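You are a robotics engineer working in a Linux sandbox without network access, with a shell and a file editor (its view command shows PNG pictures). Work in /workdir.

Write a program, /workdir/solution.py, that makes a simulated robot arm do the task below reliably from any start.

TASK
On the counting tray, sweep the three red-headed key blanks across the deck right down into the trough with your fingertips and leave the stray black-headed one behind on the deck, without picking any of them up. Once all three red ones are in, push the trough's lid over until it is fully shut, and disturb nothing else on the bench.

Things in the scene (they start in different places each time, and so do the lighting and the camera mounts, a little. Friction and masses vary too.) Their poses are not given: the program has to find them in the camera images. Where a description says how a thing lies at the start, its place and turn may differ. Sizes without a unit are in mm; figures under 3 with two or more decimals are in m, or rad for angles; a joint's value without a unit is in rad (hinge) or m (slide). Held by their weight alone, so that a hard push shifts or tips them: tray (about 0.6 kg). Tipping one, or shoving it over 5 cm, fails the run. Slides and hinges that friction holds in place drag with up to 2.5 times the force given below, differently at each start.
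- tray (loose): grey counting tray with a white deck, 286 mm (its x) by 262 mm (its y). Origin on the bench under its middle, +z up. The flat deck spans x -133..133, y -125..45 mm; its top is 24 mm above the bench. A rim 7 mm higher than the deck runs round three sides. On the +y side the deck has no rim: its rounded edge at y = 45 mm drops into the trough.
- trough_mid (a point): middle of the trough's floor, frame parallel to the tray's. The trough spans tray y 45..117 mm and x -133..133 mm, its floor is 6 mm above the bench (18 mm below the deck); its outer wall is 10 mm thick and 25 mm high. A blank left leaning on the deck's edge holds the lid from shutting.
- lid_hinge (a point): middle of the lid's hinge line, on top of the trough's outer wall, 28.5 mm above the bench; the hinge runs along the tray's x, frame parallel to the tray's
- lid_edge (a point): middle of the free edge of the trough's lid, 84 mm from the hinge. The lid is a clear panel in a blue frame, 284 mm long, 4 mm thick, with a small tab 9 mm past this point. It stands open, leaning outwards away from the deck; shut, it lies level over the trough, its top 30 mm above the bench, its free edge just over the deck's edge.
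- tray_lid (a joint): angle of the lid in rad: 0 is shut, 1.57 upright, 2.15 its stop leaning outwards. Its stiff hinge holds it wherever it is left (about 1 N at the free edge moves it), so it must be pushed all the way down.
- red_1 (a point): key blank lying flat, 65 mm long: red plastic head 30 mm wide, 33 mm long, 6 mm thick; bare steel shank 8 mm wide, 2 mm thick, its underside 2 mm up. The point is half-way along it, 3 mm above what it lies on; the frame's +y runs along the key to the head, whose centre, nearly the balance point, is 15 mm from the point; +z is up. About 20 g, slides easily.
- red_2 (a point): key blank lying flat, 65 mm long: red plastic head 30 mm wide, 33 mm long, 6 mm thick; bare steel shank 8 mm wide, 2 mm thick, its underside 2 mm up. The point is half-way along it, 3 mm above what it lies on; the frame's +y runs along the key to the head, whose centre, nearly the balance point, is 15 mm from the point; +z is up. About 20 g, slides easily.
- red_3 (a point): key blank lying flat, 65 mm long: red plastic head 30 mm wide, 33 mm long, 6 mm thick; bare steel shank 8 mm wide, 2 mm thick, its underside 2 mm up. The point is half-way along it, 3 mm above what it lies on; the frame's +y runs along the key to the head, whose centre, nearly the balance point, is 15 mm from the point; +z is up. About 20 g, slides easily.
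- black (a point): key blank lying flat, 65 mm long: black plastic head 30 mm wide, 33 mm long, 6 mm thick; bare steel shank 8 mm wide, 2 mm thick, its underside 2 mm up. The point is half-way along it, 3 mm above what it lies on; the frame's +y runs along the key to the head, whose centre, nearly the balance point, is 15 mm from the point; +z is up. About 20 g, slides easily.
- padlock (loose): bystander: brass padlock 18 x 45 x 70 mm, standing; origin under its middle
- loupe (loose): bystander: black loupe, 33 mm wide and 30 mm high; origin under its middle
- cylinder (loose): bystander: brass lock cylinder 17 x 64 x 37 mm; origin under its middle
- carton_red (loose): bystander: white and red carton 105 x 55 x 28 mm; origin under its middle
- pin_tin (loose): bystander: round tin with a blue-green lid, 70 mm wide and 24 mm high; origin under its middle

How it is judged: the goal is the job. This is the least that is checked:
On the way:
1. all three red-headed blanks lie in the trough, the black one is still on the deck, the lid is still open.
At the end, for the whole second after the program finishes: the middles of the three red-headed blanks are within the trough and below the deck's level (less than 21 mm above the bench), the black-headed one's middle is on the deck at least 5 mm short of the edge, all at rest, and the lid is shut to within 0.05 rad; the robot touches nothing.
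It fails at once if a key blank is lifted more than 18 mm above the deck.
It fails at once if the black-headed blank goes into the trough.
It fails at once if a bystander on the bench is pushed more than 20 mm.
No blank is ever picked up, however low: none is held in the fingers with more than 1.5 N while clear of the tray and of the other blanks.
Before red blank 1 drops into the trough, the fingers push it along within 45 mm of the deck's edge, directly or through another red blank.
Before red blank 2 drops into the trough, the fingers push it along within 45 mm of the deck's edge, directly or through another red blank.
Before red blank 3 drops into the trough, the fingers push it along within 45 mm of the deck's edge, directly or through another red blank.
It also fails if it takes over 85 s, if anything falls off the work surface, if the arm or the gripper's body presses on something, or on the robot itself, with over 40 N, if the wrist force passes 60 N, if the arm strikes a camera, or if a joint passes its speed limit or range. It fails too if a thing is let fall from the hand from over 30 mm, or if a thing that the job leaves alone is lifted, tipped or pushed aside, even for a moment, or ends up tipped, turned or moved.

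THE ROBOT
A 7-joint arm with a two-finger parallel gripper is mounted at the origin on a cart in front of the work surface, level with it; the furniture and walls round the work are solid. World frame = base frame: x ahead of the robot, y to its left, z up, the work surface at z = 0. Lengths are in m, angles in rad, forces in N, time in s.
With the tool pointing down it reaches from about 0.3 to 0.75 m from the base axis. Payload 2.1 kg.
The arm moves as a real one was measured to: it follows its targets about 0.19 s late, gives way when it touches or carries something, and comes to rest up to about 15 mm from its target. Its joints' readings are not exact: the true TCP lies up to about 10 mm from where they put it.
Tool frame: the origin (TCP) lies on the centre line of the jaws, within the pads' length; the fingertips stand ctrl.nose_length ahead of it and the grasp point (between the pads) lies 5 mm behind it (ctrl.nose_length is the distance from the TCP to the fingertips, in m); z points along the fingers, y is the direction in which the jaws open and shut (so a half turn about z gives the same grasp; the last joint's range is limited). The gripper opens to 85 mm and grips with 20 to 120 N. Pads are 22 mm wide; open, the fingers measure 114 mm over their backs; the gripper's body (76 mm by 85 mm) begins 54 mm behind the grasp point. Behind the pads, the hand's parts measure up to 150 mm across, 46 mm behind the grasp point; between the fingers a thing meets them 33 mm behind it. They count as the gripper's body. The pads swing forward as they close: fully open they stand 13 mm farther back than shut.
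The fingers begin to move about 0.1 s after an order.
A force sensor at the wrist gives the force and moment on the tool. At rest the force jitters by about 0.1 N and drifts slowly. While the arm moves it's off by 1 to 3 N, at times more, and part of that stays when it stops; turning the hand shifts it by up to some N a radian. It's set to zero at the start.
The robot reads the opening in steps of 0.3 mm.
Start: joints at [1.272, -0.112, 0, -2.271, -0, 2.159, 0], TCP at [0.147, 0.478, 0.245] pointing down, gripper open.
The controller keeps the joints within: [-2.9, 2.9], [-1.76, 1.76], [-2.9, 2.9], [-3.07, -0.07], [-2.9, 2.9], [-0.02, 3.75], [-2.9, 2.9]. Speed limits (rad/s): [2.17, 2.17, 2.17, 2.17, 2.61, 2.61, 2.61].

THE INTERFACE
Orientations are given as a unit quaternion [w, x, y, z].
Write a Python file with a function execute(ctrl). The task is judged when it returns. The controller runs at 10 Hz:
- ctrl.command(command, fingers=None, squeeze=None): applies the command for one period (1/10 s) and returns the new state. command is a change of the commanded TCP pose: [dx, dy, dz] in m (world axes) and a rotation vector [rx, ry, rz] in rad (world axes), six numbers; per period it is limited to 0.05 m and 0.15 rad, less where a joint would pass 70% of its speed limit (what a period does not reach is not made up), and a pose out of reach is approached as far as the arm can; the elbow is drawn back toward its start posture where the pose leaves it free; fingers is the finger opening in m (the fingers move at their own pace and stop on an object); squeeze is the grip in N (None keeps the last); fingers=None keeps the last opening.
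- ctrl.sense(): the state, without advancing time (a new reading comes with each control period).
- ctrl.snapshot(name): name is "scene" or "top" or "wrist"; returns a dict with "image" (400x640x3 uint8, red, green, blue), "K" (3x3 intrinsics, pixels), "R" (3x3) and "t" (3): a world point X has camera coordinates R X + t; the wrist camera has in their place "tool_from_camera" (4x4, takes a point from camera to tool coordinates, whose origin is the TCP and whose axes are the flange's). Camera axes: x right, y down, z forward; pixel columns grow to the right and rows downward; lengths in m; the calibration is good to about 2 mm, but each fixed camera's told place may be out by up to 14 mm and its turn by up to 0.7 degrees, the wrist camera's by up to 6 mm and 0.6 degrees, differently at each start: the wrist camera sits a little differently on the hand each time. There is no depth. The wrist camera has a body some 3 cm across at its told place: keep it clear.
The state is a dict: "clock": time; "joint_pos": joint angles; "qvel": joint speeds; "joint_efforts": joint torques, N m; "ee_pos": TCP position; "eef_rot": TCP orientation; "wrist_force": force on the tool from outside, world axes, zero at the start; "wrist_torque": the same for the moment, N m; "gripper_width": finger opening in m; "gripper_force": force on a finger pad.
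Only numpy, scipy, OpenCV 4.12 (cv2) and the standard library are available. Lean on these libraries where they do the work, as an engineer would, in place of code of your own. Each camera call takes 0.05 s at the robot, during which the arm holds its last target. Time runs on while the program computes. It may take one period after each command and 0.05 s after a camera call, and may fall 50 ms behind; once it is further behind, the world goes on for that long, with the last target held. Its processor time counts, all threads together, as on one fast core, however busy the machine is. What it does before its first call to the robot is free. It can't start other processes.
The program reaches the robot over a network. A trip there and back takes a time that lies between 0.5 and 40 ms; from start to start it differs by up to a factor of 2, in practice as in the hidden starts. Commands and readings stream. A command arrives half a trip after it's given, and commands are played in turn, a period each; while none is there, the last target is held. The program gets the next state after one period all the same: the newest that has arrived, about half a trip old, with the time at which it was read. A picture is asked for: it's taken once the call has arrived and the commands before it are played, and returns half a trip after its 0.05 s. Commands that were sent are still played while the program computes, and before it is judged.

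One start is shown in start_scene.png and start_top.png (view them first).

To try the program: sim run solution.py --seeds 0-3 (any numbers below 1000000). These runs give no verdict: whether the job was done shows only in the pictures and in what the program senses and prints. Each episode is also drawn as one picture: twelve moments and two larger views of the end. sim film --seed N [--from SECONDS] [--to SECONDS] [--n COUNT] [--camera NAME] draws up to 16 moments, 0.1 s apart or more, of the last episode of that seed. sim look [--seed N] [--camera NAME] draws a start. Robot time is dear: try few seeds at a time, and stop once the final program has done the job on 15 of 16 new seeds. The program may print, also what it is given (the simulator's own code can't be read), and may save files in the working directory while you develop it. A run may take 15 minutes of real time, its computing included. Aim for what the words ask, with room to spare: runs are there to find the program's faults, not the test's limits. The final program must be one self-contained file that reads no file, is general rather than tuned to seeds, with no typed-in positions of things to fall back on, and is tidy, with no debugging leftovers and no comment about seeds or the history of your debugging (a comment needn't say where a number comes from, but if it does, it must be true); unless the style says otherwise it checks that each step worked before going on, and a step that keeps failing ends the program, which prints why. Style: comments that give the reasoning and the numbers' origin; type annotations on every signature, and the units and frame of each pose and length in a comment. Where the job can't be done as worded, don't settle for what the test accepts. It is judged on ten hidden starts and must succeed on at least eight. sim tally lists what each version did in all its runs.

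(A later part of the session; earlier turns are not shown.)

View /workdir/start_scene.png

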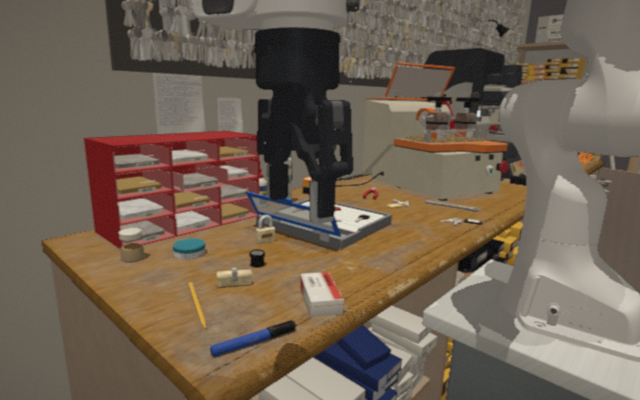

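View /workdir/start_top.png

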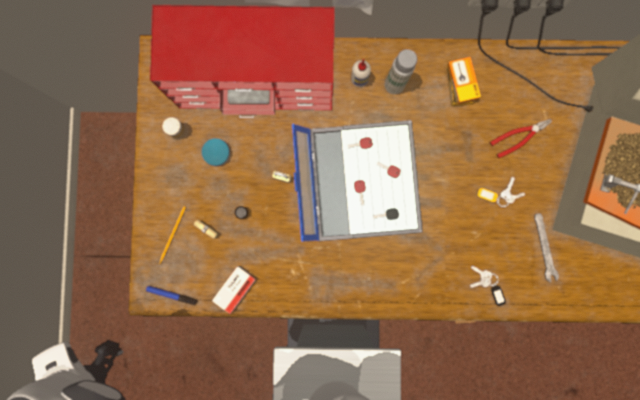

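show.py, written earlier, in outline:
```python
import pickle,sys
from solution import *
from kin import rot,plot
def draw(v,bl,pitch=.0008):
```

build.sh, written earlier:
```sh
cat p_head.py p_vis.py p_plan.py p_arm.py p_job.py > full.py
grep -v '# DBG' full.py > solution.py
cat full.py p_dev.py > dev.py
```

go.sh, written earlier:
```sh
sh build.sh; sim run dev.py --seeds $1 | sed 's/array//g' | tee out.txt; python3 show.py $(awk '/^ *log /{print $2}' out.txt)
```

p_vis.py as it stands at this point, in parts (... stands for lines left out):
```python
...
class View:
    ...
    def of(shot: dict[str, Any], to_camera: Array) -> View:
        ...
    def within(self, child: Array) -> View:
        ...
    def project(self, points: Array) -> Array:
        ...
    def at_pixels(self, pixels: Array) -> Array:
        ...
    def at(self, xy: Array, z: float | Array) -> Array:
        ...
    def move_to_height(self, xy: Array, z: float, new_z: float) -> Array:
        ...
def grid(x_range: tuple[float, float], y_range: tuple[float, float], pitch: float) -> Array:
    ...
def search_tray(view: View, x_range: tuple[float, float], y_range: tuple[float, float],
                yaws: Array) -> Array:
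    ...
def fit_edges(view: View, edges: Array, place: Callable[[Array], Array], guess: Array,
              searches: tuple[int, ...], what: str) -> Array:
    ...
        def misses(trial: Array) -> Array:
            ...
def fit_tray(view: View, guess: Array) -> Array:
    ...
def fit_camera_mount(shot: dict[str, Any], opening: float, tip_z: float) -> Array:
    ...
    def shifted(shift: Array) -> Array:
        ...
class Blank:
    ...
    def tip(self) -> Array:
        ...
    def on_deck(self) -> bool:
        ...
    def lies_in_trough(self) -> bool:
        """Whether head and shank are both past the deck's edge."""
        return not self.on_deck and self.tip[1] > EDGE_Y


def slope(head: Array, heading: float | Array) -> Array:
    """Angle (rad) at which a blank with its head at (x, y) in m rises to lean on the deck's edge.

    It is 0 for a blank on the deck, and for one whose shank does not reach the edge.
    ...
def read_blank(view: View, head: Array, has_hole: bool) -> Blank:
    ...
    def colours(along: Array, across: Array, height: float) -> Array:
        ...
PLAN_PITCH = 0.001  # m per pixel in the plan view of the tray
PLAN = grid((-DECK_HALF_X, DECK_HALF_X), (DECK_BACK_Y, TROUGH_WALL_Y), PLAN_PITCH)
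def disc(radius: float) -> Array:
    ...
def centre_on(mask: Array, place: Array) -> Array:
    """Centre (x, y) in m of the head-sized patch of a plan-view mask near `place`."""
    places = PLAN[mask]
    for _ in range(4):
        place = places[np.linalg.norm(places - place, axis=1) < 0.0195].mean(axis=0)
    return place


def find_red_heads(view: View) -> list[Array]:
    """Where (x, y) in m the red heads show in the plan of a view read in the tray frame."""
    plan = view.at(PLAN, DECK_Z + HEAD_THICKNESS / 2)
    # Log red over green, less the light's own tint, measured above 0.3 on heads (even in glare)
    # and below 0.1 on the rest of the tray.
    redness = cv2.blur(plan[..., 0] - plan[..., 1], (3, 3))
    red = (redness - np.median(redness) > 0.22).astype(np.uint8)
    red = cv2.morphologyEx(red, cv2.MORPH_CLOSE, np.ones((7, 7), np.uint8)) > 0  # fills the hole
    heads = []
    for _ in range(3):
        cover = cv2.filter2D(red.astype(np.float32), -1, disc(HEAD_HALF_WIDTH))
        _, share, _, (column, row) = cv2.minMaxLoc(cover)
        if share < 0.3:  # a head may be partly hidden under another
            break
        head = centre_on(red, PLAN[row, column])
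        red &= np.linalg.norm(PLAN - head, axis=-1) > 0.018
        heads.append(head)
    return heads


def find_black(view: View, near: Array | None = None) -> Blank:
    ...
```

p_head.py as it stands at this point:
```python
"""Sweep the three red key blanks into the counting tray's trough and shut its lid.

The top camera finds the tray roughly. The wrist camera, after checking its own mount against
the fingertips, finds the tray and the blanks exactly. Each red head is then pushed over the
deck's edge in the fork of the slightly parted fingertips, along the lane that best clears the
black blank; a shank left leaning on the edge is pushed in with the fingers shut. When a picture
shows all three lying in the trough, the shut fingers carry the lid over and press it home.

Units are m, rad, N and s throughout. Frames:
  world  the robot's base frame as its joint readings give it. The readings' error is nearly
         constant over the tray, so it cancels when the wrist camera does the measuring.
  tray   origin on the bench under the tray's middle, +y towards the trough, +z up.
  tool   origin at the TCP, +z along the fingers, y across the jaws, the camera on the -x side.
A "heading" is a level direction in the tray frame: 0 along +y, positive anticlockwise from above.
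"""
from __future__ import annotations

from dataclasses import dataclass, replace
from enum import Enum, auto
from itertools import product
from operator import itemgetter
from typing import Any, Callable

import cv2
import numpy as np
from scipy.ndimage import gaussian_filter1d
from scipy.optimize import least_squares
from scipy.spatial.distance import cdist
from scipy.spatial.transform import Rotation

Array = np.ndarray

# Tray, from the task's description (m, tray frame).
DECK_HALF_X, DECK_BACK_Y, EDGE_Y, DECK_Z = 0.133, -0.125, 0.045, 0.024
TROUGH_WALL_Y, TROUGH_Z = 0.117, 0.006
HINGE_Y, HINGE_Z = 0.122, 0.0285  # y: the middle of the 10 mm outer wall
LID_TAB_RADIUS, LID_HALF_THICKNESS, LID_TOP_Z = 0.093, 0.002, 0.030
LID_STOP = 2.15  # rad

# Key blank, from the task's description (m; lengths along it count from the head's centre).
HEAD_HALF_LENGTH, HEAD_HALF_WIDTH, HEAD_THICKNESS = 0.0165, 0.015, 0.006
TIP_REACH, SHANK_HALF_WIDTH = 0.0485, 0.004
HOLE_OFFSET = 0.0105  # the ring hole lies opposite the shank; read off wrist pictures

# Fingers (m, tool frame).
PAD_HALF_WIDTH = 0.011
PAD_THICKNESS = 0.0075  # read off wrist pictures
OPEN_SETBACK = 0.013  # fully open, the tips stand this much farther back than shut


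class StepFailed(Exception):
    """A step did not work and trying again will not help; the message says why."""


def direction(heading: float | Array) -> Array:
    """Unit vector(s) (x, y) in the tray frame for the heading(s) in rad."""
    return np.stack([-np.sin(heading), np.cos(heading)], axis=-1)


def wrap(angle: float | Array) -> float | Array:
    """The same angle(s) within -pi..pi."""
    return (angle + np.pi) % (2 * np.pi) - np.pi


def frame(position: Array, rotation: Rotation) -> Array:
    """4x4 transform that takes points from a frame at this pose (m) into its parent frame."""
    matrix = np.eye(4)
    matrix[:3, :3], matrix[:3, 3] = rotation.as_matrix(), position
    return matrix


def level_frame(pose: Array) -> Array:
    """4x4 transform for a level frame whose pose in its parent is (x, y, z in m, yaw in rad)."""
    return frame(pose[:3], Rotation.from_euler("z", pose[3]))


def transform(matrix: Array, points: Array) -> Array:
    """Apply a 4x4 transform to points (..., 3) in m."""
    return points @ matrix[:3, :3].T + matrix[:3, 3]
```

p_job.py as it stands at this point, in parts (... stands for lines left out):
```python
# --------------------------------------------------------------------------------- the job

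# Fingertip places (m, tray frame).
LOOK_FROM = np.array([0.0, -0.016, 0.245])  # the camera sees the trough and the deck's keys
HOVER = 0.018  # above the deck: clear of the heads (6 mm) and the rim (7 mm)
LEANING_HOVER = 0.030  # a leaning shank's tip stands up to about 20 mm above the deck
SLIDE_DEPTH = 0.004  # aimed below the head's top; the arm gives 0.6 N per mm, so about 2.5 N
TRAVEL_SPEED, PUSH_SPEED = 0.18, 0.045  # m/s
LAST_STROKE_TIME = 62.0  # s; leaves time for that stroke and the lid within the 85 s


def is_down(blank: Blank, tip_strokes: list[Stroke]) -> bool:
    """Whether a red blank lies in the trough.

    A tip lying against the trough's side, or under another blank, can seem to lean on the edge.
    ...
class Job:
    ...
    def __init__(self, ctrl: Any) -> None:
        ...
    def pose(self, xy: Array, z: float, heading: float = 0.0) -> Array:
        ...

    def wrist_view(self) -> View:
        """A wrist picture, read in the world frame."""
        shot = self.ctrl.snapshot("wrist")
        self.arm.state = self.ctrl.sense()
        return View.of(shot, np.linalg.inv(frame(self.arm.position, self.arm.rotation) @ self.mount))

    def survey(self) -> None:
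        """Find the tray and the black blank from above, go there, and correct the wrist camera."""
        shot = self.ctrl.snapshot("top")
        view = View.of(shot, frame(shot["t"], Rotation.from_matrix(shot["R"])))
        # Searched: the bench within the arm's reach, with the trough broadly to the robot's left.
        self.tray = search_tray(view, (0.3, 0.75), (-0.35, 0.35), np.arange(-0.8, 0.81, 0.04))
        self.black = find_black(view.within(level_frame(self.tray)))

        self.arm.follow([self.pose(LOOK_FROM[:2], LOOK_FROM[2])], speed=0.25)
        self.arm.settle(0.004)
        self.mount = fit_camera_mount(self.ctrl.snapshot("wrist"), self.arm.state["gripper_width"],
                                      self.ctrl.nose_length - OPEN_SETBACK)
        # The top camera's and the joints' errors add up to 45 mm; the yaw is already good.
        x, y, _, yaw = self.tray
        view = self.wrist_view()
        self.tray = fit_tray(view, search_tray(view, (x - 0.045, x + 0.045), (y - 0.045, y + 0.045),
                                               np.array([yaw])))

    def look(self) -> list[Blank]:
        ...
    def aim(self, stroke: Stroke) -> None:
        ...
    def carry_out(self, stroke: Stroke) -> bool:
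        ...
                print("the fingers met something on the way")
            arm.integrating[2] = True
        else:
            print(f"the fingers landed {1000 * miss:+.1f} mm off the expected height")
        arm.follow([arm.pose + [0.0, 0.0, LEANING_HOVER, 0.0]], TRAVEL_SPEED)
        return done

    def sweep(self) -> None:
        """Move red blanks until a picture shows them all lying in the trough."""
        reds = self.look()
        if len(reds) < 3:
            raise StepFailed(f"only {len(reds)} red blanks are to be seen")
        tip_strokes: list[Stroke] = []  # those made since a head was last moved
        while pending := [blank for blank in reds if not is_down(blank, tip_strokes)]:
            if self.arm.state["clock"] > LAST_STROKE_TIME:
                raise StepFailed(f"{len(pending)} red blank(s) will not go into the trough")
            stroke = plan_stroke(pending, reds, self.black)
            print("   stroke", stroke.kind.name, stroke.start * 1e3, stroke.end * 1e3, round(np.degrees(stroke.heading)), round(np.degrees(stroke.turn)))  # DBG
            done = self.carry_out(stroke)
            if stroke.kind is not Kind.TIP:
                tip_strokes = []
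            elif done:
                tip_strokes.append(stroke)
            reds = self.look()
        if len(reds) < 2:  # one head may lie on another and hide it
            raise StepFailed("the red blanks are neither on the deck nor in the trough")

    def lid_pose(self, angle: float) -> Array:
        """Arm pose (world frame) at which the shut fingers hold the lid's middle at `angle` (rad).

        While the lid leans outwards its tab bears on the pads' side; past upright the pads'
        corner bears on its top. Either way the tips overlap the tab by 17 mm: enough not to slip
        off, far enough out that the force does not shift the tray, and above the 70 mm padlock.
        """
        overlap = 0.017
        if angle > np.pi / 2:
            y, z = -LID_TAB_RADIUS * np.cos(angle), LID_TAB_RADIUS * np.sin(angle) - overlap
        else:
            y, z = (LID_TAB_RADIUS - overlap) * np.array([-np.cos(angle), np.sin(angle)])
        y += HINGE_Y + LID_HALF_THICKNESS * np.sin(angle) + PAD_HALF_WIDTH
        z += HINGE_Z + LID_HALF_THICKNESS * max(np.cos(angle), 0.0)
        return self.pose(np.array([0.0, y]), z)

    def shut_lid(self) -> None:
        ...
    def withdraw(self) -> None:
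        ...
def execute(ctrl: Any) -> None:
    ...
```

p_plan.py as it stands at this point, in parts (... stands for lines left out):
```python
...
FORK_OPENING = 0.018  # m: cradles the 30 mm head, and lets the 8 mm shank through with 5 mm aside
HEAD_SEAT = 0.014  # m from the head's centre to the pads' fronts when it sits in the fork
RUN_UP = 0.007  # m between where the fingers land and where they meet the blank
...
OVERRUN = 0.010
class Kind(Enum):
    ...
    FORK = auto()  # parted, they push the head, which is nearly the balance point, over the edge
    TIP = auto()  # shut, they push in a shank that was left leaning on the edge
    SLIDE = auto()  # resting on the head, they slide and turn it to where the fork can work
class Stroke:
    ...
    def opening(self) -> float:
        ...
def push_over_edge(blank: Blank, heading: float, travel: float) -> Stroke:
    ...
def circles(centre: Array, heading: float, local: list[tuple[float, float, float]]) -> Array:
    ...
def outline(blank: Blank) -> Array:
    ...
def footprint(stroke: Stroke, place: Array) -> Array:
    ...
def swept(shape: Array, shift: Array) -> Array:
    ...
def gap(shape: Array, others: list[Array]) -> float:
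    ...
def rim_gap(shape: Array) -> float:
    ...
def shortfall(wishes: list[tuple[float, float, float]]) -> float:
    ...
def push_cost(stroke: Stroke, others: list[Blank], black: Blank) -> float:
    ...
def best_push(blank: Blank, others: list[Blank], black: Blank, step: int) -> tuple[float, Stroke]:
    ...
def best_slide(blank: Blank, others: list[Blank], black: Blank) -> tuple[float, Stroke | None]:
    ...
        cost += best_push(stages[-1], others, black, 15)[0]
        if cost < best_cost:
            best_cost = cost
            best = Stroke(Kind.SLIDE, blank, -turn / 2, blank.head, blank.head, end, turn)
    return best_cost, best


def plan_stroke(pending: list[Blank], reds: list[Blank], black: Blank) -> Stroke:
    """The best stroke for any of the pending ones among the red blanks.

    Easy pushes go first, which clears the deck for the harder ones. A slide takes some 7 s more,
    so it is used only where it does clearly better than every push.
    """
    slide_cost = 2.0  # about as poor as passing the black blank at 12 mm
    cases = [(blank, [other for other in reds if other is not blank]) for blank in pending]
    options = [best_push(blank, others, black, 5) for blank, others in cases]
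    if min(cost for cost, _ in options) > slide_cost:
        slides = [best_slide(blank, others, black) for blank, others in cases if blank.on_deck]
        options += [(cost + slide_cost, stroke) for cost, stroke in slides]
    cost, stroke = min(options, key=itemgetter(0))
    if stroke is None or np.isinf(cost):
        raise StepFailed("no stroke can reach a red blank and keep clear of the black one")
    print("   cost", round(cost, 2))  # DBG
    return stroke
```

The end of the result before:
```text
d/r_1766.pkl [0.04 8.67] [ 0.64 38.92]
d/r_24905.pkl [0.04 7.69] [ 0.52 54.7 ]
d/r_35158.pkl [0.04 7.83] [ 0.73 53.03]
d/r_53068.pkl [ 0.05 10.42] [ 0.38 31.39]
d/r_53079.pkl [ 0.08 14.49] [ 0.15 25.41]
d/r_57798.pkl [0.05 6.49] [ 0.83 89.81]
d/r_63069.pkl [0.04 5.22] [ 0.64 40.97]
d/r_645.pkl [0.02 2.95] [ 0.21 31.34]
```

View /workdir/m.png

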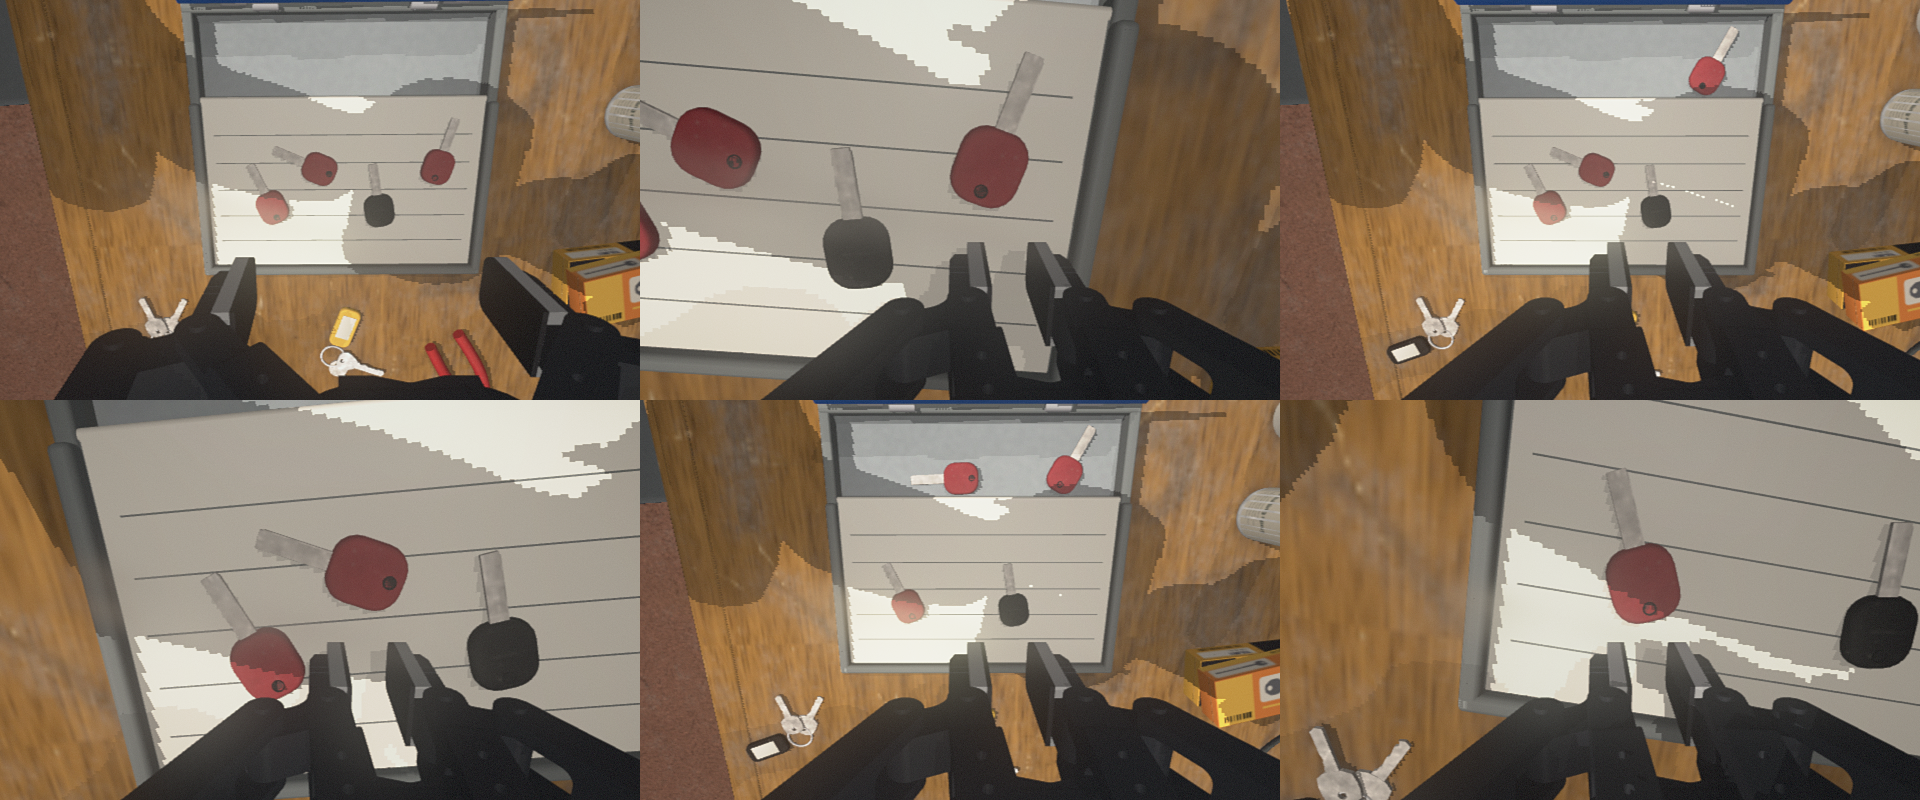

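```bash
cd /workdir; cat > cab.py <<'E'
from show import *
import glob
ims=[]
for f in ('d/r_63069.pkl','d/r_53079.pkl','d/r_35158.pkl'):
    shots,log,looks=pickle.load(open(f,'rb')); t=shots[0]
    v=View.of(t,frame(t['t'],Rotation.from_matrix(t['R'])))
    p=search_tray(v,(0.3, 0.75), (-0.35, 0.35), np.arange(-0.8, 0.81, 0.04)); d=p[:2]-looks[0][1][:2]
    g=grid((.35,.95),(-.35,.5),.001); im=(np.exp(v.at(g+d,0.))-8).clip(0,255).astype(np.uint8)[...,::-1].copy()
    for x in np.arange(.4,.95,.1): cv2.line(im,(int((x-.35)*1e3),0),(int((x-.35)*1e3),850),(255,255,255)); cv2.putText(im,f'{x:.1f}',(int((x-.35)*1e3),15),0,.5,(255,255,0))
    for l in log[30:]:
        s=l[3]; T=frame(s['ee_pos'],rot(s))
        for q,c in (([0,0,0],(0,0,0)),([0,.064,0],(0,255,0)),([0,-.064,0],(0,255,0)),([-.088,.019,0],(255,0,0))):
            P=transform(T,np.array(q)); cv2.circle(im,(int((P[0]-.35)*1e3),int((P[1]+.35)*1e3)),1,c)
    ims.append(im)
cv2.imwrite('m.png',np.hstack(ims))
E
python3 cab.py; sim film --seed 18 --from 56 --to 66 --n 12
```

View /workdir/m.png

```text
picture: /workdir/pics/part_1_18.png
```

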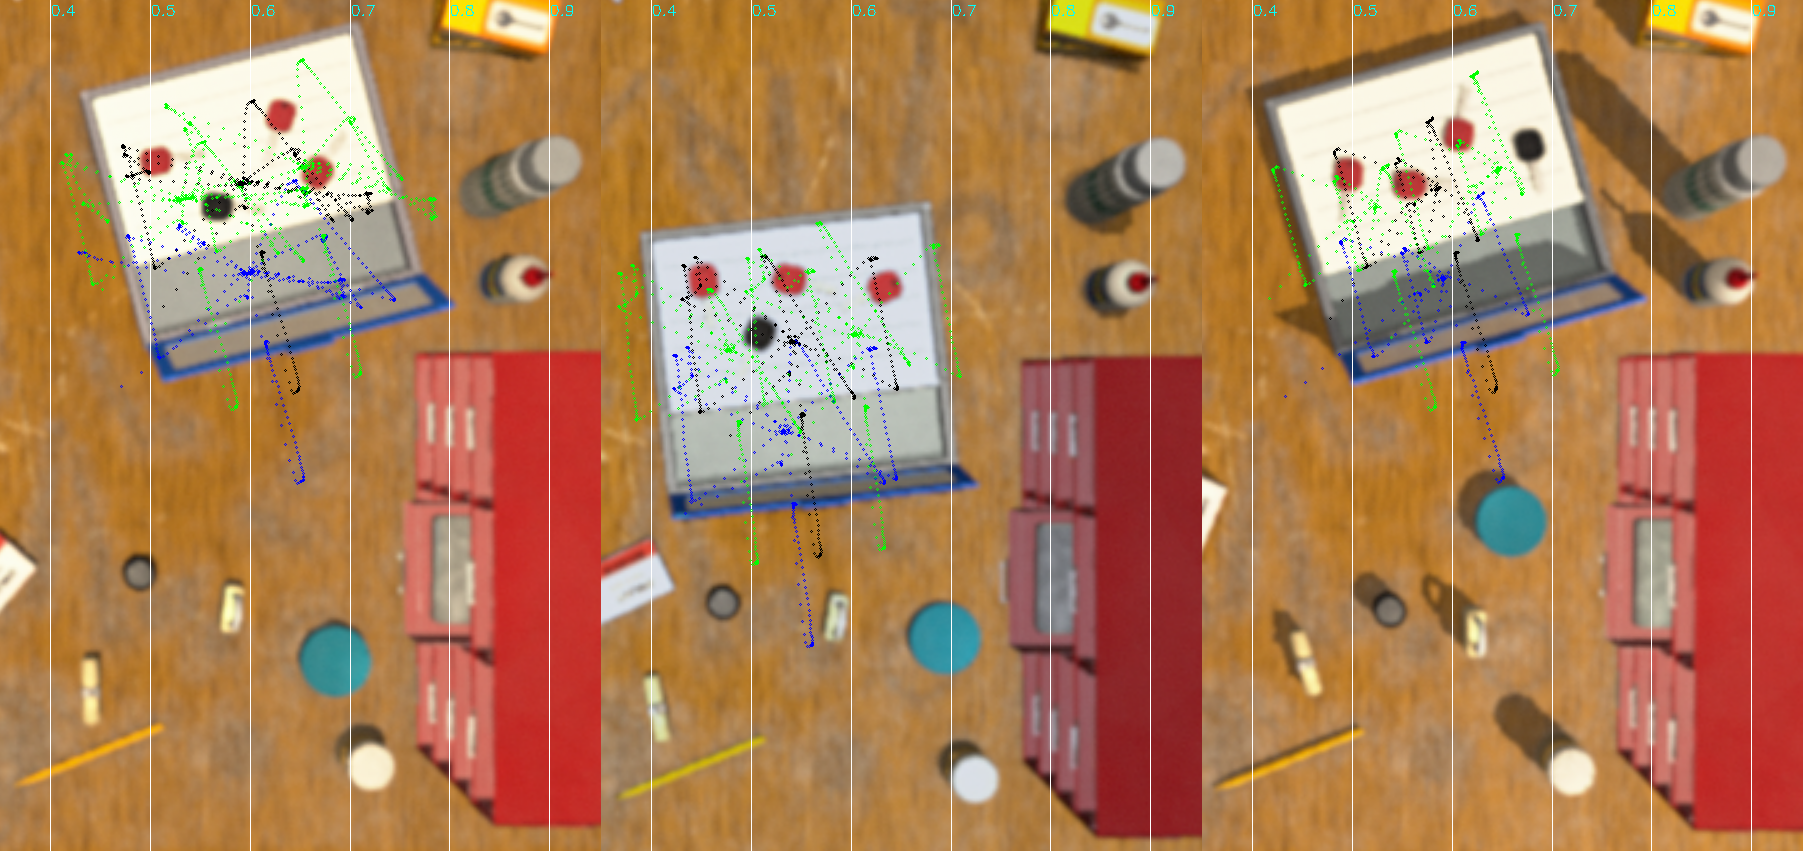

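```bash
cd /workdir; python3 - <<'E'
def sub(f,a,b):
    s=open(f).read(); assert a in s,a; open(f,'w').write(s.replace(a,b))
sub('p_vis.py','''    # Log red over green, less the light's own tint, measured above 0.3 on heads (even in glare)
    # and below 0.1 on the rest of the tray.
    redness = cv2.blur(plan[..., 0] - plan[..., 1], (3, 3))
    red = (redness - np.median(redness) > 0.22).astype(np.uint8)
''','''    # Log red over green, less the light's own tint, measured at least 0.2 on heads, even in
    # glare, and at most 0.08 on the rest of the tray. Outside the picture it is exactly 0.
    redness = plan[..., 0] - plan[..., 1]
    tint = np.median(redness[redness != 0])
    red = (cv2.blur(redness, (3, 3)) - tint > 0.14).astype(np.uint8)
''')
sub('p_vis.py',"axis=-1) > 0.018\n","axis=-1) > HEAD_RADIUS\n")
sub('p_vis.py',"axis=1) < 0.0195]","axis=1) < HEAD_RADIUS]")
sub('p_head.py',"TIP_REACH, SHANK","HEAD_RADIUS = 0.0195  # takes in the head's rounded corners\nTIP_REACH, SHANK")
sub('p_vis.py','''        return not self.on_deck and self.tip[1] > EDGE_Y
''','''        return not self.on_deck and self.tip[1] > EDGE_Y

    @property
    def nearly_in(self) -> bool:
        """Whether the tip is so near the edge that it may well lie against the trough's side."""
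        return not self.on_deck and self.tip[1] > EDGE_Y - 0.004
''')
s=open('p_job.py').read()
a=s.index('    def survey('); b=s.index('    def aim(')
s=s[:a]+'''    def from_lookouts(self, read: Callable[[bool], Result]) -> Result:
        """Try `read` at one lookout after another; it is told whether this is the last one.

        Glare and the arm's shadow move with the hand, so a second place often sees what the
        first could not.
        """
        for x in LOOKOUT_XS:
            self.arm.follow([self.pose(np.array([x, LOOKOUT_Y]), LOOKOUT_Z)], TRAVEL_SPEED)
            self.arm.settle(0.004)
            try:
                return read(x == LOOKOUT_XS[-1])
            except StepFailed as failure:
                print(f"poor view: {failure}")
        raise StepFailed("the tray could not be read from any lookout")

    def survey(self) -> None:
        """Find the tray and the black blank from above, go there, and correct the wrist camera."""
        shot = self.ctrl.snapshot("top")
        view = View.of(shot, frame(shot["t"], Rotation.from_matrix(shot["R"])))
        # Searched: the bench within the arm's reach, with the trough broadly to the robot's left.
        self.tray = search_tray(view, (0.3, 0.75), (-0.35, 0.35), np.arange(-0.8, 0.81, 0.04))
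        self.black = find_black(view.within(level_frame(self.tray)))

        def calibrate(_: bool) -> Array:
            """Correct the camera's mount, then find the tray's exact pose with it."""
            self.mount = fit_camera_mount(self.ctrl.snapshot("wrist"), self.arm.state["gripper_width"],
                                          self.ctrl.nose_length - OPEN_SETBACK)
            # The top camera's and the joints' errors add up to 45 mm; the yaw is already good.
            x, y, _, yaw = self.tray
            wrist = self.wrist_view()
            rough = search_tray(wrist, (x - 0.045, x + 0.045), (y - 0.045, y + 0.045), np.array([yaw]))
            return fit_tray(wrist, rough)

        self.tray = self.from_lookouts(calibrate)

    def look(self) -> list[Blank]:
        """Rise, measure the tray and the black blank anew, and find the red ones."""
        def read(last_try: bool) -> list[Blank]:
            """The red blanks as seen from here."""
            view = self.wrist_view()
            self.tray = fit_tray(view, self.tray)
            view = view.within(level_frame(self.tray))
            self.black = find_black(view, near=self.black.head)
            reds = [read_blank(view, head, has_hole=True) for head in find_red_heads(view)]
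            print(f"t={self.arm.state['clock']:.1f}", self.tray, [(b.head * 1e3, round(np.degrees(b.heading)), round(b.tip[1] * 1e3)) for b in reds + [self.black]])  # DBG
            # In the trough one head can lie on another and hide it from everywhere.
            hidden = last_try and len(reds) == 2 and not all(blank.on_deck for blank in reds)
            if len(reds) < 3 and not hidden:
                raise StepFailed(f"only {len(reds)} red blank(s) are to be seen")
            return reds

        self.arm.opening = FORK_OPENING  # wide open, the fingers would hide the deck's corners
        return self.from_lookouts(read)

'''+s[b:]
a=s.index('    def sweep('); b=s.index('    def lid_pose(')
s=s[:a]+'''    def sweep(self) -> None:
        """Move red blanks until a picture shows them all lying in the trough."""
        tip_strokes: list[Stroke] = []  # those made since a head was last moved
        reds = self.look()
        while pending := [blank for blank in reds if not is_down(blank, tip_strokes)]:
            # A doubtful tip gets its push last. If it cannot, the lid will show how it lies.
            surely_out = [blank for blank in pending if not blank.nearly_in]
            in_time = self.arm.state["clock"] < LAST_STROKE_TIME
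            stroke = plan_stroke(surely_out or pending, reds, self.black) if in_time else None
            if stroke is None:
                if not surely_out:
                    return
                raise StepFailed("no stroke reaches a red blank and clears the black one" if in_time
                                 else f"out of time with {len(pending)} red blank(s) still to go in")
            print("   stroke", stroke.kind.name, stroke.start * 1e3, stroke.end * 1e3, round(np.degrees(stroke.heading)), round(np.degrees(stroke.turn)))  # DBG
            done = self.carry_out(stroke)
            if stroke.kind is not Kind.TIP:
                tip_strokes = []
            elif done:
                tip_strokes.append(stroke)
            reds = self.look()

'''+s[b:]
s=s.replace('''LOOK_FROM = np.array([0.0, -0.016, 0.245])  # the camera sees the trough and the deck's keys
''','''# From a lookout the camera sees the whole trough, and the fingers hide only the deck's last 25 mm.
LOOKOUT_XS, LOOKOUT_Y, LOOKOUT_Z = (0.0, -0.05, 0.04), -0.016, 0.245
''').replace("LAST_STROKE_TIME = 62.0  # s; leaves time for that stroke and the lid within the 85 s","LAST_STROKE_TIME = 63.0  # s; a stroke takes up to 10 s and the lid 12 s, of the 85 s allowed")
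s=s.replace("< 0.0025:","< 0.002:")
open('p_job.py','w').write(s)
sub('p_plan.py','''    if stroke is None or np.isinf(cost):
        raise StepFailed("no stroke can reach a red blank and keep clear of the black one")
''','')
sub('p_plan.py','''    return stroke
''','''    return stroke if np.isfinite(cost) else None
''')
sub('p_plan.py','''black: Blank) -> Stroke:
    """The best stroke for any of the pending ones among the red blanks.''','''black: Blank) -> Stroke | None:
    """The best stroke for any of the pending ones among the red blanks, if there is one.''')
sub('p_head.py','Any, Callable','Any, Callable, TypeVar')
sub('p_head.py','Array = np.ndarray\n','Array = np.ndarray\nResult = TypeVar("Result")\n')
E
sh build.sh; cat > cab.py <<'E'
from show import *
top=pickle.load(open('d/p1.pkl','rb'))[0][0]; o=[]
for sd,f in zip(list(range(10,34))+list(range(100,170)),open('l.txt').read().split()+open('l2.txt').read().split()):
    v=View.of(dict(top,image=cv2.imread(f)[...,::-1]),frame(top['t'],Rotation.from_matrix(top['R'])))
    p=search_tray(v,(0.3, 0.75), (-0.35, 0.35), np.arange(-0.8, 0.81, 0.04)); find_black(v.within(level_frame(p)))
    g=grid((.68,.85),(-.07,.4),.002); c=v.at(g,0.); m=((c[...,0]-c[...,1]>.3)&(abs(c[...,1]-c[...,2])<.25)).astype(np.uint8)
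    m=cv2.morphologyEx(cv2.morphologyEx(m,cv2.MORPH_CLOSE,np.ones((5,5))),cv2.MORPH_OPEN,np.ones((15,15)))>0
    H=transform(level_frame(p),np.array([[.11+.064,.055+.02,0],[.064,.22,0],[.12,.14,0]]))[:,:2]
    o.append((np.round(cdist(H,g[m]).min(1)*1e3).tolist(),sd,p.round(3).tolist()))
for x in sorted(o,key=lambda x:min(x[0]))[:8]: print(x)
E
python3 cab.py
```

```text
([12.0, 149.0, 78.0], 163, [0.54, -0.065, 0.0, 0.2])
([13.0, 150.0, 77.0], 124, [0.531, 0.013, 0.0, 0.16])
([15.0, 148.0, 76.0], 169, [0.558, 0.019, 0.0, 0.08])
([18.0, 164.0, 88.0], 165, [0.573, -0.014, 0.0, 0.24])
([23.0, 114.0, 69.0], 27, [0.531, -0.002, 0.0, -0.16])
([24.0, 154.0, 83.0], 103, [0.537, -0.086, 0.0, 0.2])
([26.0, 100.0, 66.0], 102, [0.528, 0.001, 0.0, -0.12])
([26.0, 118.0, 68.0], 119, [0.507, 0.061, 0.0, -0.2])
```

```bash
cd /workdir; sh go.sh 200-203,15,134 | grep -v -e cost -e drawn
```

View /workdir/m.png

```text
seed 200: ran (52.96 s, 0.87 s of it while the program computed)
  peaks (forces smoothed over 0.04 s; joint_speed as a share of its limit): {'wrist_N': 6.67, 'joint_speed': 0.29}
  printed:
    t=5.9 [0.5936 -0.1714 0.0010 -0.1877] [(([-52.3, -74.9]), 46, -41), (([88.7, -21.2]), -14, 26), (([26.7, -55.2]), -6, -7), (([-32.4, -15.1]), -50, 16)]
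       stroke FORK [91.4 -53.0] [82.9 44.8] 5 0
       hover shift [-3.5 2.6] [-3.5 2.6 0.0000]
       felt 0.554075850259371 xy err [0.1935 1.3] 10.1583
    t=15.0 [0.5932 -0.1705 0.0005 -0.1866] [(([-52.4, -74.7]), 46, -41), (([26.6, -55.2]), -8, -7), (([79.7, 64.2]), -20, 110), (([-32.4, -15.0]), -50, 16)]
       stroke FORK [26.6 -87.2] [48.5 44.0] 0 0
       hover shift [0.1709 0.4447] [-3.3 3.1 0.5541]
       felt 0.3982498530975473 xy err [-0.3593 0.4255] 18.8083
    t=24.2 [0.5934 -0.1705 0.0007 -0.1875] [(([-52.4, -74.7]), 48, -42), (([78.1, 64.3]), -18, 110), (([43.0, 64.1]), -10, 112), (([-32.4, -15.0]), -50, 16)]
       stroke SLIDE [-52.4 -74.7] [-91.4 -52.2] 0 0
       hover shift [-0.0497 0.4865] [-3.3 3.6 1.0]
       felt 0.050269965061224 xy err [0.3549 0.1686] 28.3167
    t=32.1 [0.5938 -0.1705 0.0011 -0.1878] [(([-90.3, -54.3]), 46, -21), (([77.9, 64.3]), -16, 111), (([42.9, 64.1]), -10, 112), (([-32.4, -15.0]), -50, 16)]
       stroke FORK [-90.3 -86.3] [-90.3 44.0] 0 0
       hover shift [0.1804 0.5173] [-3.2 4.1 1.0]
       felt -0.8355475855804789 xy err [-0.1938 0.3490] 35.6583
    t=41.2 [0.5936 -0.1706 0.0010 -0.1876] [(([77.8, 64.3]), -18, 110), (([-84.9, 63.3]), 74, 77), (([42.8, 64.1]), -10, 112), (([-32.3, -15.0]), -50, 16)]
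       lid -0.7519761616716982
    done: three red blanks in the trough, the black one on the deck, the lid shut
    log 3186
seed 201: ran (44.81 s, 0.65 s of it while the program computed)
  peaks (forces smoothed over 0.04 s; joint_speed as a share of its limit): {'wrist_N': 7.34, 'joint_speed': 0.28}
  printed:
    t=6.4 [0.5728 -0.2227 0.0007 0.0449] [(([-67.4, -70.3]), 132, -103), (([-32.6, -4.3]), -92, -6), (([29.7, -68.0]), 4, -20), (([90.4, -24.8]), -6, 23)]
       stroke FORK [-32.6 -36.3] [-32.6 44.0] 0 0
       hover shift [-2.2 4.2] [-2.2 4.2 0.0000]
       felt 0.7185165107363861 xy err [0.3774 0.0874] 9.9333
    t=14.1 [0.5733 -0.2224 0.0008 0.0440] [(([-67.5, -70.4]), 132, -103), (([29.7, -67.9]), 2, -19), (([-29.5, 62.3]), -84, 67), (([90.4, -24.9]), -6, 23)]
       stroke FORK [26.9 -99.8] [39.6 44.8] -5 0
       hover shift [-1.5 0.7] [-3.7 4.9 0.7]
       felt -0.04659999289417793 xy err [0.2442 0.3554] 18.0833
    t=23.4 [0.5729 -0.2219 0.0001 0.0437] [(([-67.3, -70.4]), 132, -103), (([-29.5, 62.3]), -84, 67), (([40.1, 63.0]), -8, 111), (([90.3, -24.9]), -6, 23)]
       stroke FORK [-61.8 -102.0] [-87.8 45.7] 10 0
       hover shift [0.6585 -1.6] [-3.1 3.3 0.6719]
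       felt 0.5465608804600397 xy err [-0.0030 0.4070] 27.2083
    t=33.0 [0.5734 -0.2222 0.0009 0.0444] [(([-29.5, 62.4]), -84, 67), (([-85.5, 62.7]), 108, 48), (([40.2, 63.0]), -8, 111), (([90.3, -24.9]), -6, 23)]
       lid -1.7382854249026192
    done: three red blanks in the trough, the black one on the deck, the lid shut
    log 19269
seed 202: ran (43.74 s, 0.67 s of it while the program computed)
  peaks (forces smoothed over 0.04 s; joint_speed as a share of its limit): {'wrist_N': 7.93, 'joint_speed': 0.31}
  printed:
    t=6.0 [0.5810 -0.1882 0.0013 0.1117] [(([36.4, -49.4]), -120, -74), (([96.8, -20.9]), 18, 25), (([-27.5, -47.3]), -16, -1), (([-93.9, -61.1]), 6, -13)]
       stroke FORK [-24.7 -79.2] [-35.6 44.8] 5 0
       hover shift [-3.4 4.1] [-3.4 4.1 0.0000]
       felt 0.070332141064125 xy err [0.0054 -0.5570] 10.0083
    t=14.8 [0.5811 -0.1878 -0.0001 0.1110] [(([36.5, -49.6]), -120, -74), (([96.8, -21.1]), 18, 25), (([-39.8, 65.4]), -26, 109), (([-93.9, -61.2]), 6, -13)]
       stroke FORK [102.4 -52.6] [85.0 45.7] 10 0
       hover shift [0.3700 -0.1459] [-3.0 4.0 0.0703]
       felt 1.5677783516210366 xy err [-0.0581 0.3740] 18.625
    t=23.3 [0.5810 -0.1878 0.0009 0.1115] [(([36.3, -49.5]), -120, -74), (([83.9, 63.7]), 6, 112), (([-39.8, 65.4]), -26, 109), (([-93.9, -61.1]), 6, -13)]
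       stroke FORK [36.3 -81.5] [15.4 44.0] 0 0
       hover shift [-0.4909 0.4541] [-3.5 4.4 1.6]
       felt -1.0400494663385176 xy err [0.2684 0.5165] 27.05
    t=31.9 [0.5808 -0.1877 0.0002 0.1116] [(([14.1, 62.8]), -98, 56), (([84.0, 63.7]), 6, 112), (([-39.8, 65.4]), -26, 109), (([-93.9, -61.1]), 8, -13)]
       lid -0.47635611257549476
    done: three red blanks in the trough, the black one on the deck, the lid shut
    log 10527
seed 203: ran (49.88 s, 0.88 s of it while the program computed)
  peaks (forces smoothed over 0.04 s; joint_speed as a share of its limit): {'wrist_N': 7.24, 'joint_speed': 0.27}
  printed:
    t=6.0 [0.5124 -0.1538 0.0001 -0.1652] [(([-72.8, -81.5]), 22, -37), (([-37.6, -17.9]), 28, 25), (([33.6, -8.7]), 40, 28), (([96.9, -27.7]), 10, 20)]
       stroke FORK [-37.6 -49.9] [-37.6 44.0] 0 0
       hover shift [-2.2 3.0] [-2.2 3.0 0.0000]
       felt 1.1555740231278742 xy err [0.4966 0.7] 9.5167
    t=13.9 [0.5120 -0.1534 -0.0005 -0.1648] [(([-72.7, -81.3]), 22, -36), (([33.6, -8.7]), 40, 28), (([-37.0, 64.6]), 26, 108), (([96.9, -27.5]), 10, 20)]
       stroke FORK [33.6 -40.7] [33.6 44.0] 0 0
       hover shift [-0.1495 -0.6989] [-2.3 2.3 1.2]
       felt 0.6373550222488894 xy err [-0.1365 0.4524] 17.5917
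    t=21.8 [0.5121 -0.1532 -0.0005 -0.1641] [(([-72.7, -81.4]), 22, -36), (([36.6, 64.8]), 52, 95), (([-37.0, 64.5]), 26, 108), (([97.0, -27.7]), 10, 20)]
       stroke SLIDE [-72.7 -81.4] [-83.7 -62.4] 0 0
       hover shift [-0.5969 -0.0399] [-2.9 2.3 1.8]
       felt 0.32583766033603134 xy err [0.7 0.5952] 25.85
    t=29.0 [0.5129 -0.1534 0.0004 -0.1651] [(([-81.1, -65.8]), 22, -21), (([36.3, 64.9]), 52, 95), (([-37.0, 64.6]), 26, 108), (([96.8, -27.5]), 10, 20)]
       stroke FORK [-81.1 -97.8] [-81.1 44.0] 0 0
       hover shift [-0.2969 0.1258] [-3.2 2.4 2.1]
       felt -1.3255320583340917 xy err [-0.1049 0.3573] 32.5833
    t=38.2 [0.5128 -0.1533 0.0003 -0.1641] [(([36.5, 64.7]), 52, 95), (([-81.0, 64.4]), 20, 110), (([-37.0, 64.4]), 26, 108), (([97.0, -27.8]), 10, 20)]
       lid -0.7670948939299677
    done: three red blanks in the trough, the black one on the deck, the lid shut
    log 42929
seed 15: ran (54.77 s, 1.33 s of it while the program computed)
  peaks (forces smoothed over 0.04 s; joint_speed as a share of its limit): {'wrist_N': 8.92, 'joint_speed': 0.39}
  printed:
    poor view: the outline of the finger pads does not fit the picture (51% agrees)
    t=7.1 [0.5472 0.0157 0.0012 -0.2773] [(([-96.8, -84.5]), -100, -93), (([98.5, -23.7]), 2, 25), (([41.0, -45.0]), 14, 2), (([-31.3, 4.3]), -82, 11)]
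       stroke FORK [98.5 -55.7] [98.5 44.0] 0 0
       hover shift [-3.7 2.8] [-3.7 2.8 0.0000]
       felt 0.2922168173212364 xy err [0.1455 0.8] 10.9833
    t=15.7 [0.5472 0.0159 0.0009 -0.2765] [(([-96.8, -84.5]), -102, -95), (([41.0, -45.3]), 14, 2), (([98.7, 62.2]), -4, 111), (([-31.3, 4.3]), -82, 11)]
       stroke FORK [35.5 -76.8] [57.1 45.7] -10 0
       hover shift [0.1649 0.8] [-3.5 3.5 0.2922]
       felt 0.1357796083728685 xy err [-0.5182 0.1835] 19.775
    t=25.0 [0.5474 0.0160 0.0013 -0.2784] [(([-96.7, -84.4]), -102, -95), (([98.2, 62.5]), -2, 111), (([58.2, 63.9]), 12, 111), (([-31.5, 4.3]), -82, 11)]
       stroke SLIDE [-96.7 -84.4] [-96.7 -62.4] -35 70
       hover shift [-0.1186 1.1] [-3.6 4.7 0.4280]
       felt -0.01570679338880332 xy err [-0.4562 -0.5441] 29.4583
    t=33.8 [0.5474 0.0163 0.0012 -0.2772] [(([-96.4, -62.7]), -32, -22), (([98.5, 62.3]), -2, 111), (([58.4, 63.9]), 12, 111), (([-31.3, 4.2]), -82, 11)]
       stroke FORK [-96.4 -94.7] [-96.4 44.0] 0 0
       hover shift [0.2556 -0.3320] [-3.4 4.3 0.4123]
       felt -0.49214296455364626 xy err [-0.1659 0.6687] 37.7833
    t=43.1 [0.5472 0.0160 0.0002 -0.2768] [(([98.5, 62.4]), -4, 111), (([-98.1, 63.8]), -54, 92), (([58.5, 63.8]), 12, 111), (([-31.2, 4.3]), -82, 11)]
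       lid 0.1813984487944384
    done: three red blanks in the trough, the black one on the deck, the lid shut
    log 52931
seed 134: ran (52.83 s, 1.03 s of it while the program computed)
  peaks (forces smoothed over 0.04 s; joint_speed as a share of its limit): {'wrist_N': 7.05, 'joint_speed': 0.41}
  printed:
    t=5.5 [0.4899 -0.1635 0.0002 0.1591] [(([51.3, -75.4]), 72, -60), (([95.5, -22.0]), 10, 26), (([-88.6, -39.2]), 18, 7), (([-15.0, 6.6]), -80, 15)]
       stroke FORK [-91.4 -71.1] [-81.2 44.8] -5 0
       hover shift [-1.7 2.9] [-1.7 2.9 0.0000]
       felt 0.9402923718119377 xy err [0.9 0.1813] 9.325
    t=14.3 [0.4900 -0.1624 0.0004 0.1611] [(([51.4, -75.5]), 74, -62), (([95.5, -22.2]), 10, 26), (([-81.0, 66.4]), 16, 113), (([-15.0, 6.6]), -80, 15)]
       stroke FORK [92.8 -54.0] [101.4 44.8] -5 0
       hover shift [-0.9 1.5] [-2.6 4.4 0.9]
       felt -0.05092203565706943 xy err [-0.1769 -0.5506] 18.2667
    t=22.9 [0.4899 -0.1623 0.0005 0.1602] [(([51.3, -75.3]), 74, -62), (([102.6, 63.3]), -2, 112), (([-81.1, 66.4]), 18, 113), (([-15.0, 6.7]), -80, 15)]
       stroke SLIDE [51.3 -75.3] [70.4 -64.3] 35 -70
       hover shift [0.7 -0.1856] [-1.9 4.2 0.9]
       felt 0.40578081723995074 xy err [0.4289 0.0726] 27.7167
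    t=32.1 [0.4899 -0.1623 0.0003 0.1607] [(([71.8, -64.1]), 6, -16), (([102.7, 63.2]), -2, 112), (([-81.1, 66.4]), 16, 113), (([-15.1, 6.6]), -80, 15)]
       stroke FORK [71.8 -96.1] [71.8 44.0] 0 0
       hover shift [-1.1 -0.0579] [-3.0 4.2 1.3]
       felt -0.3130208132557655 xy err [0.1533 0.3655] 36.0167
    t=41.2 [0.4895 -0.1620 -0.0005 0.1609] [(([100.2, 63.3]), -4, 112), (([-81.1, 66.3]), 18, 112), (([68.4, 64.7]), -4, 113), (([-15.0, 6.5]), -80, 15)]
       lid -0.18057089075088767
    done: three red blanks in the trough, the black one on the deck, the lid shut
    log 38222
6 run
```

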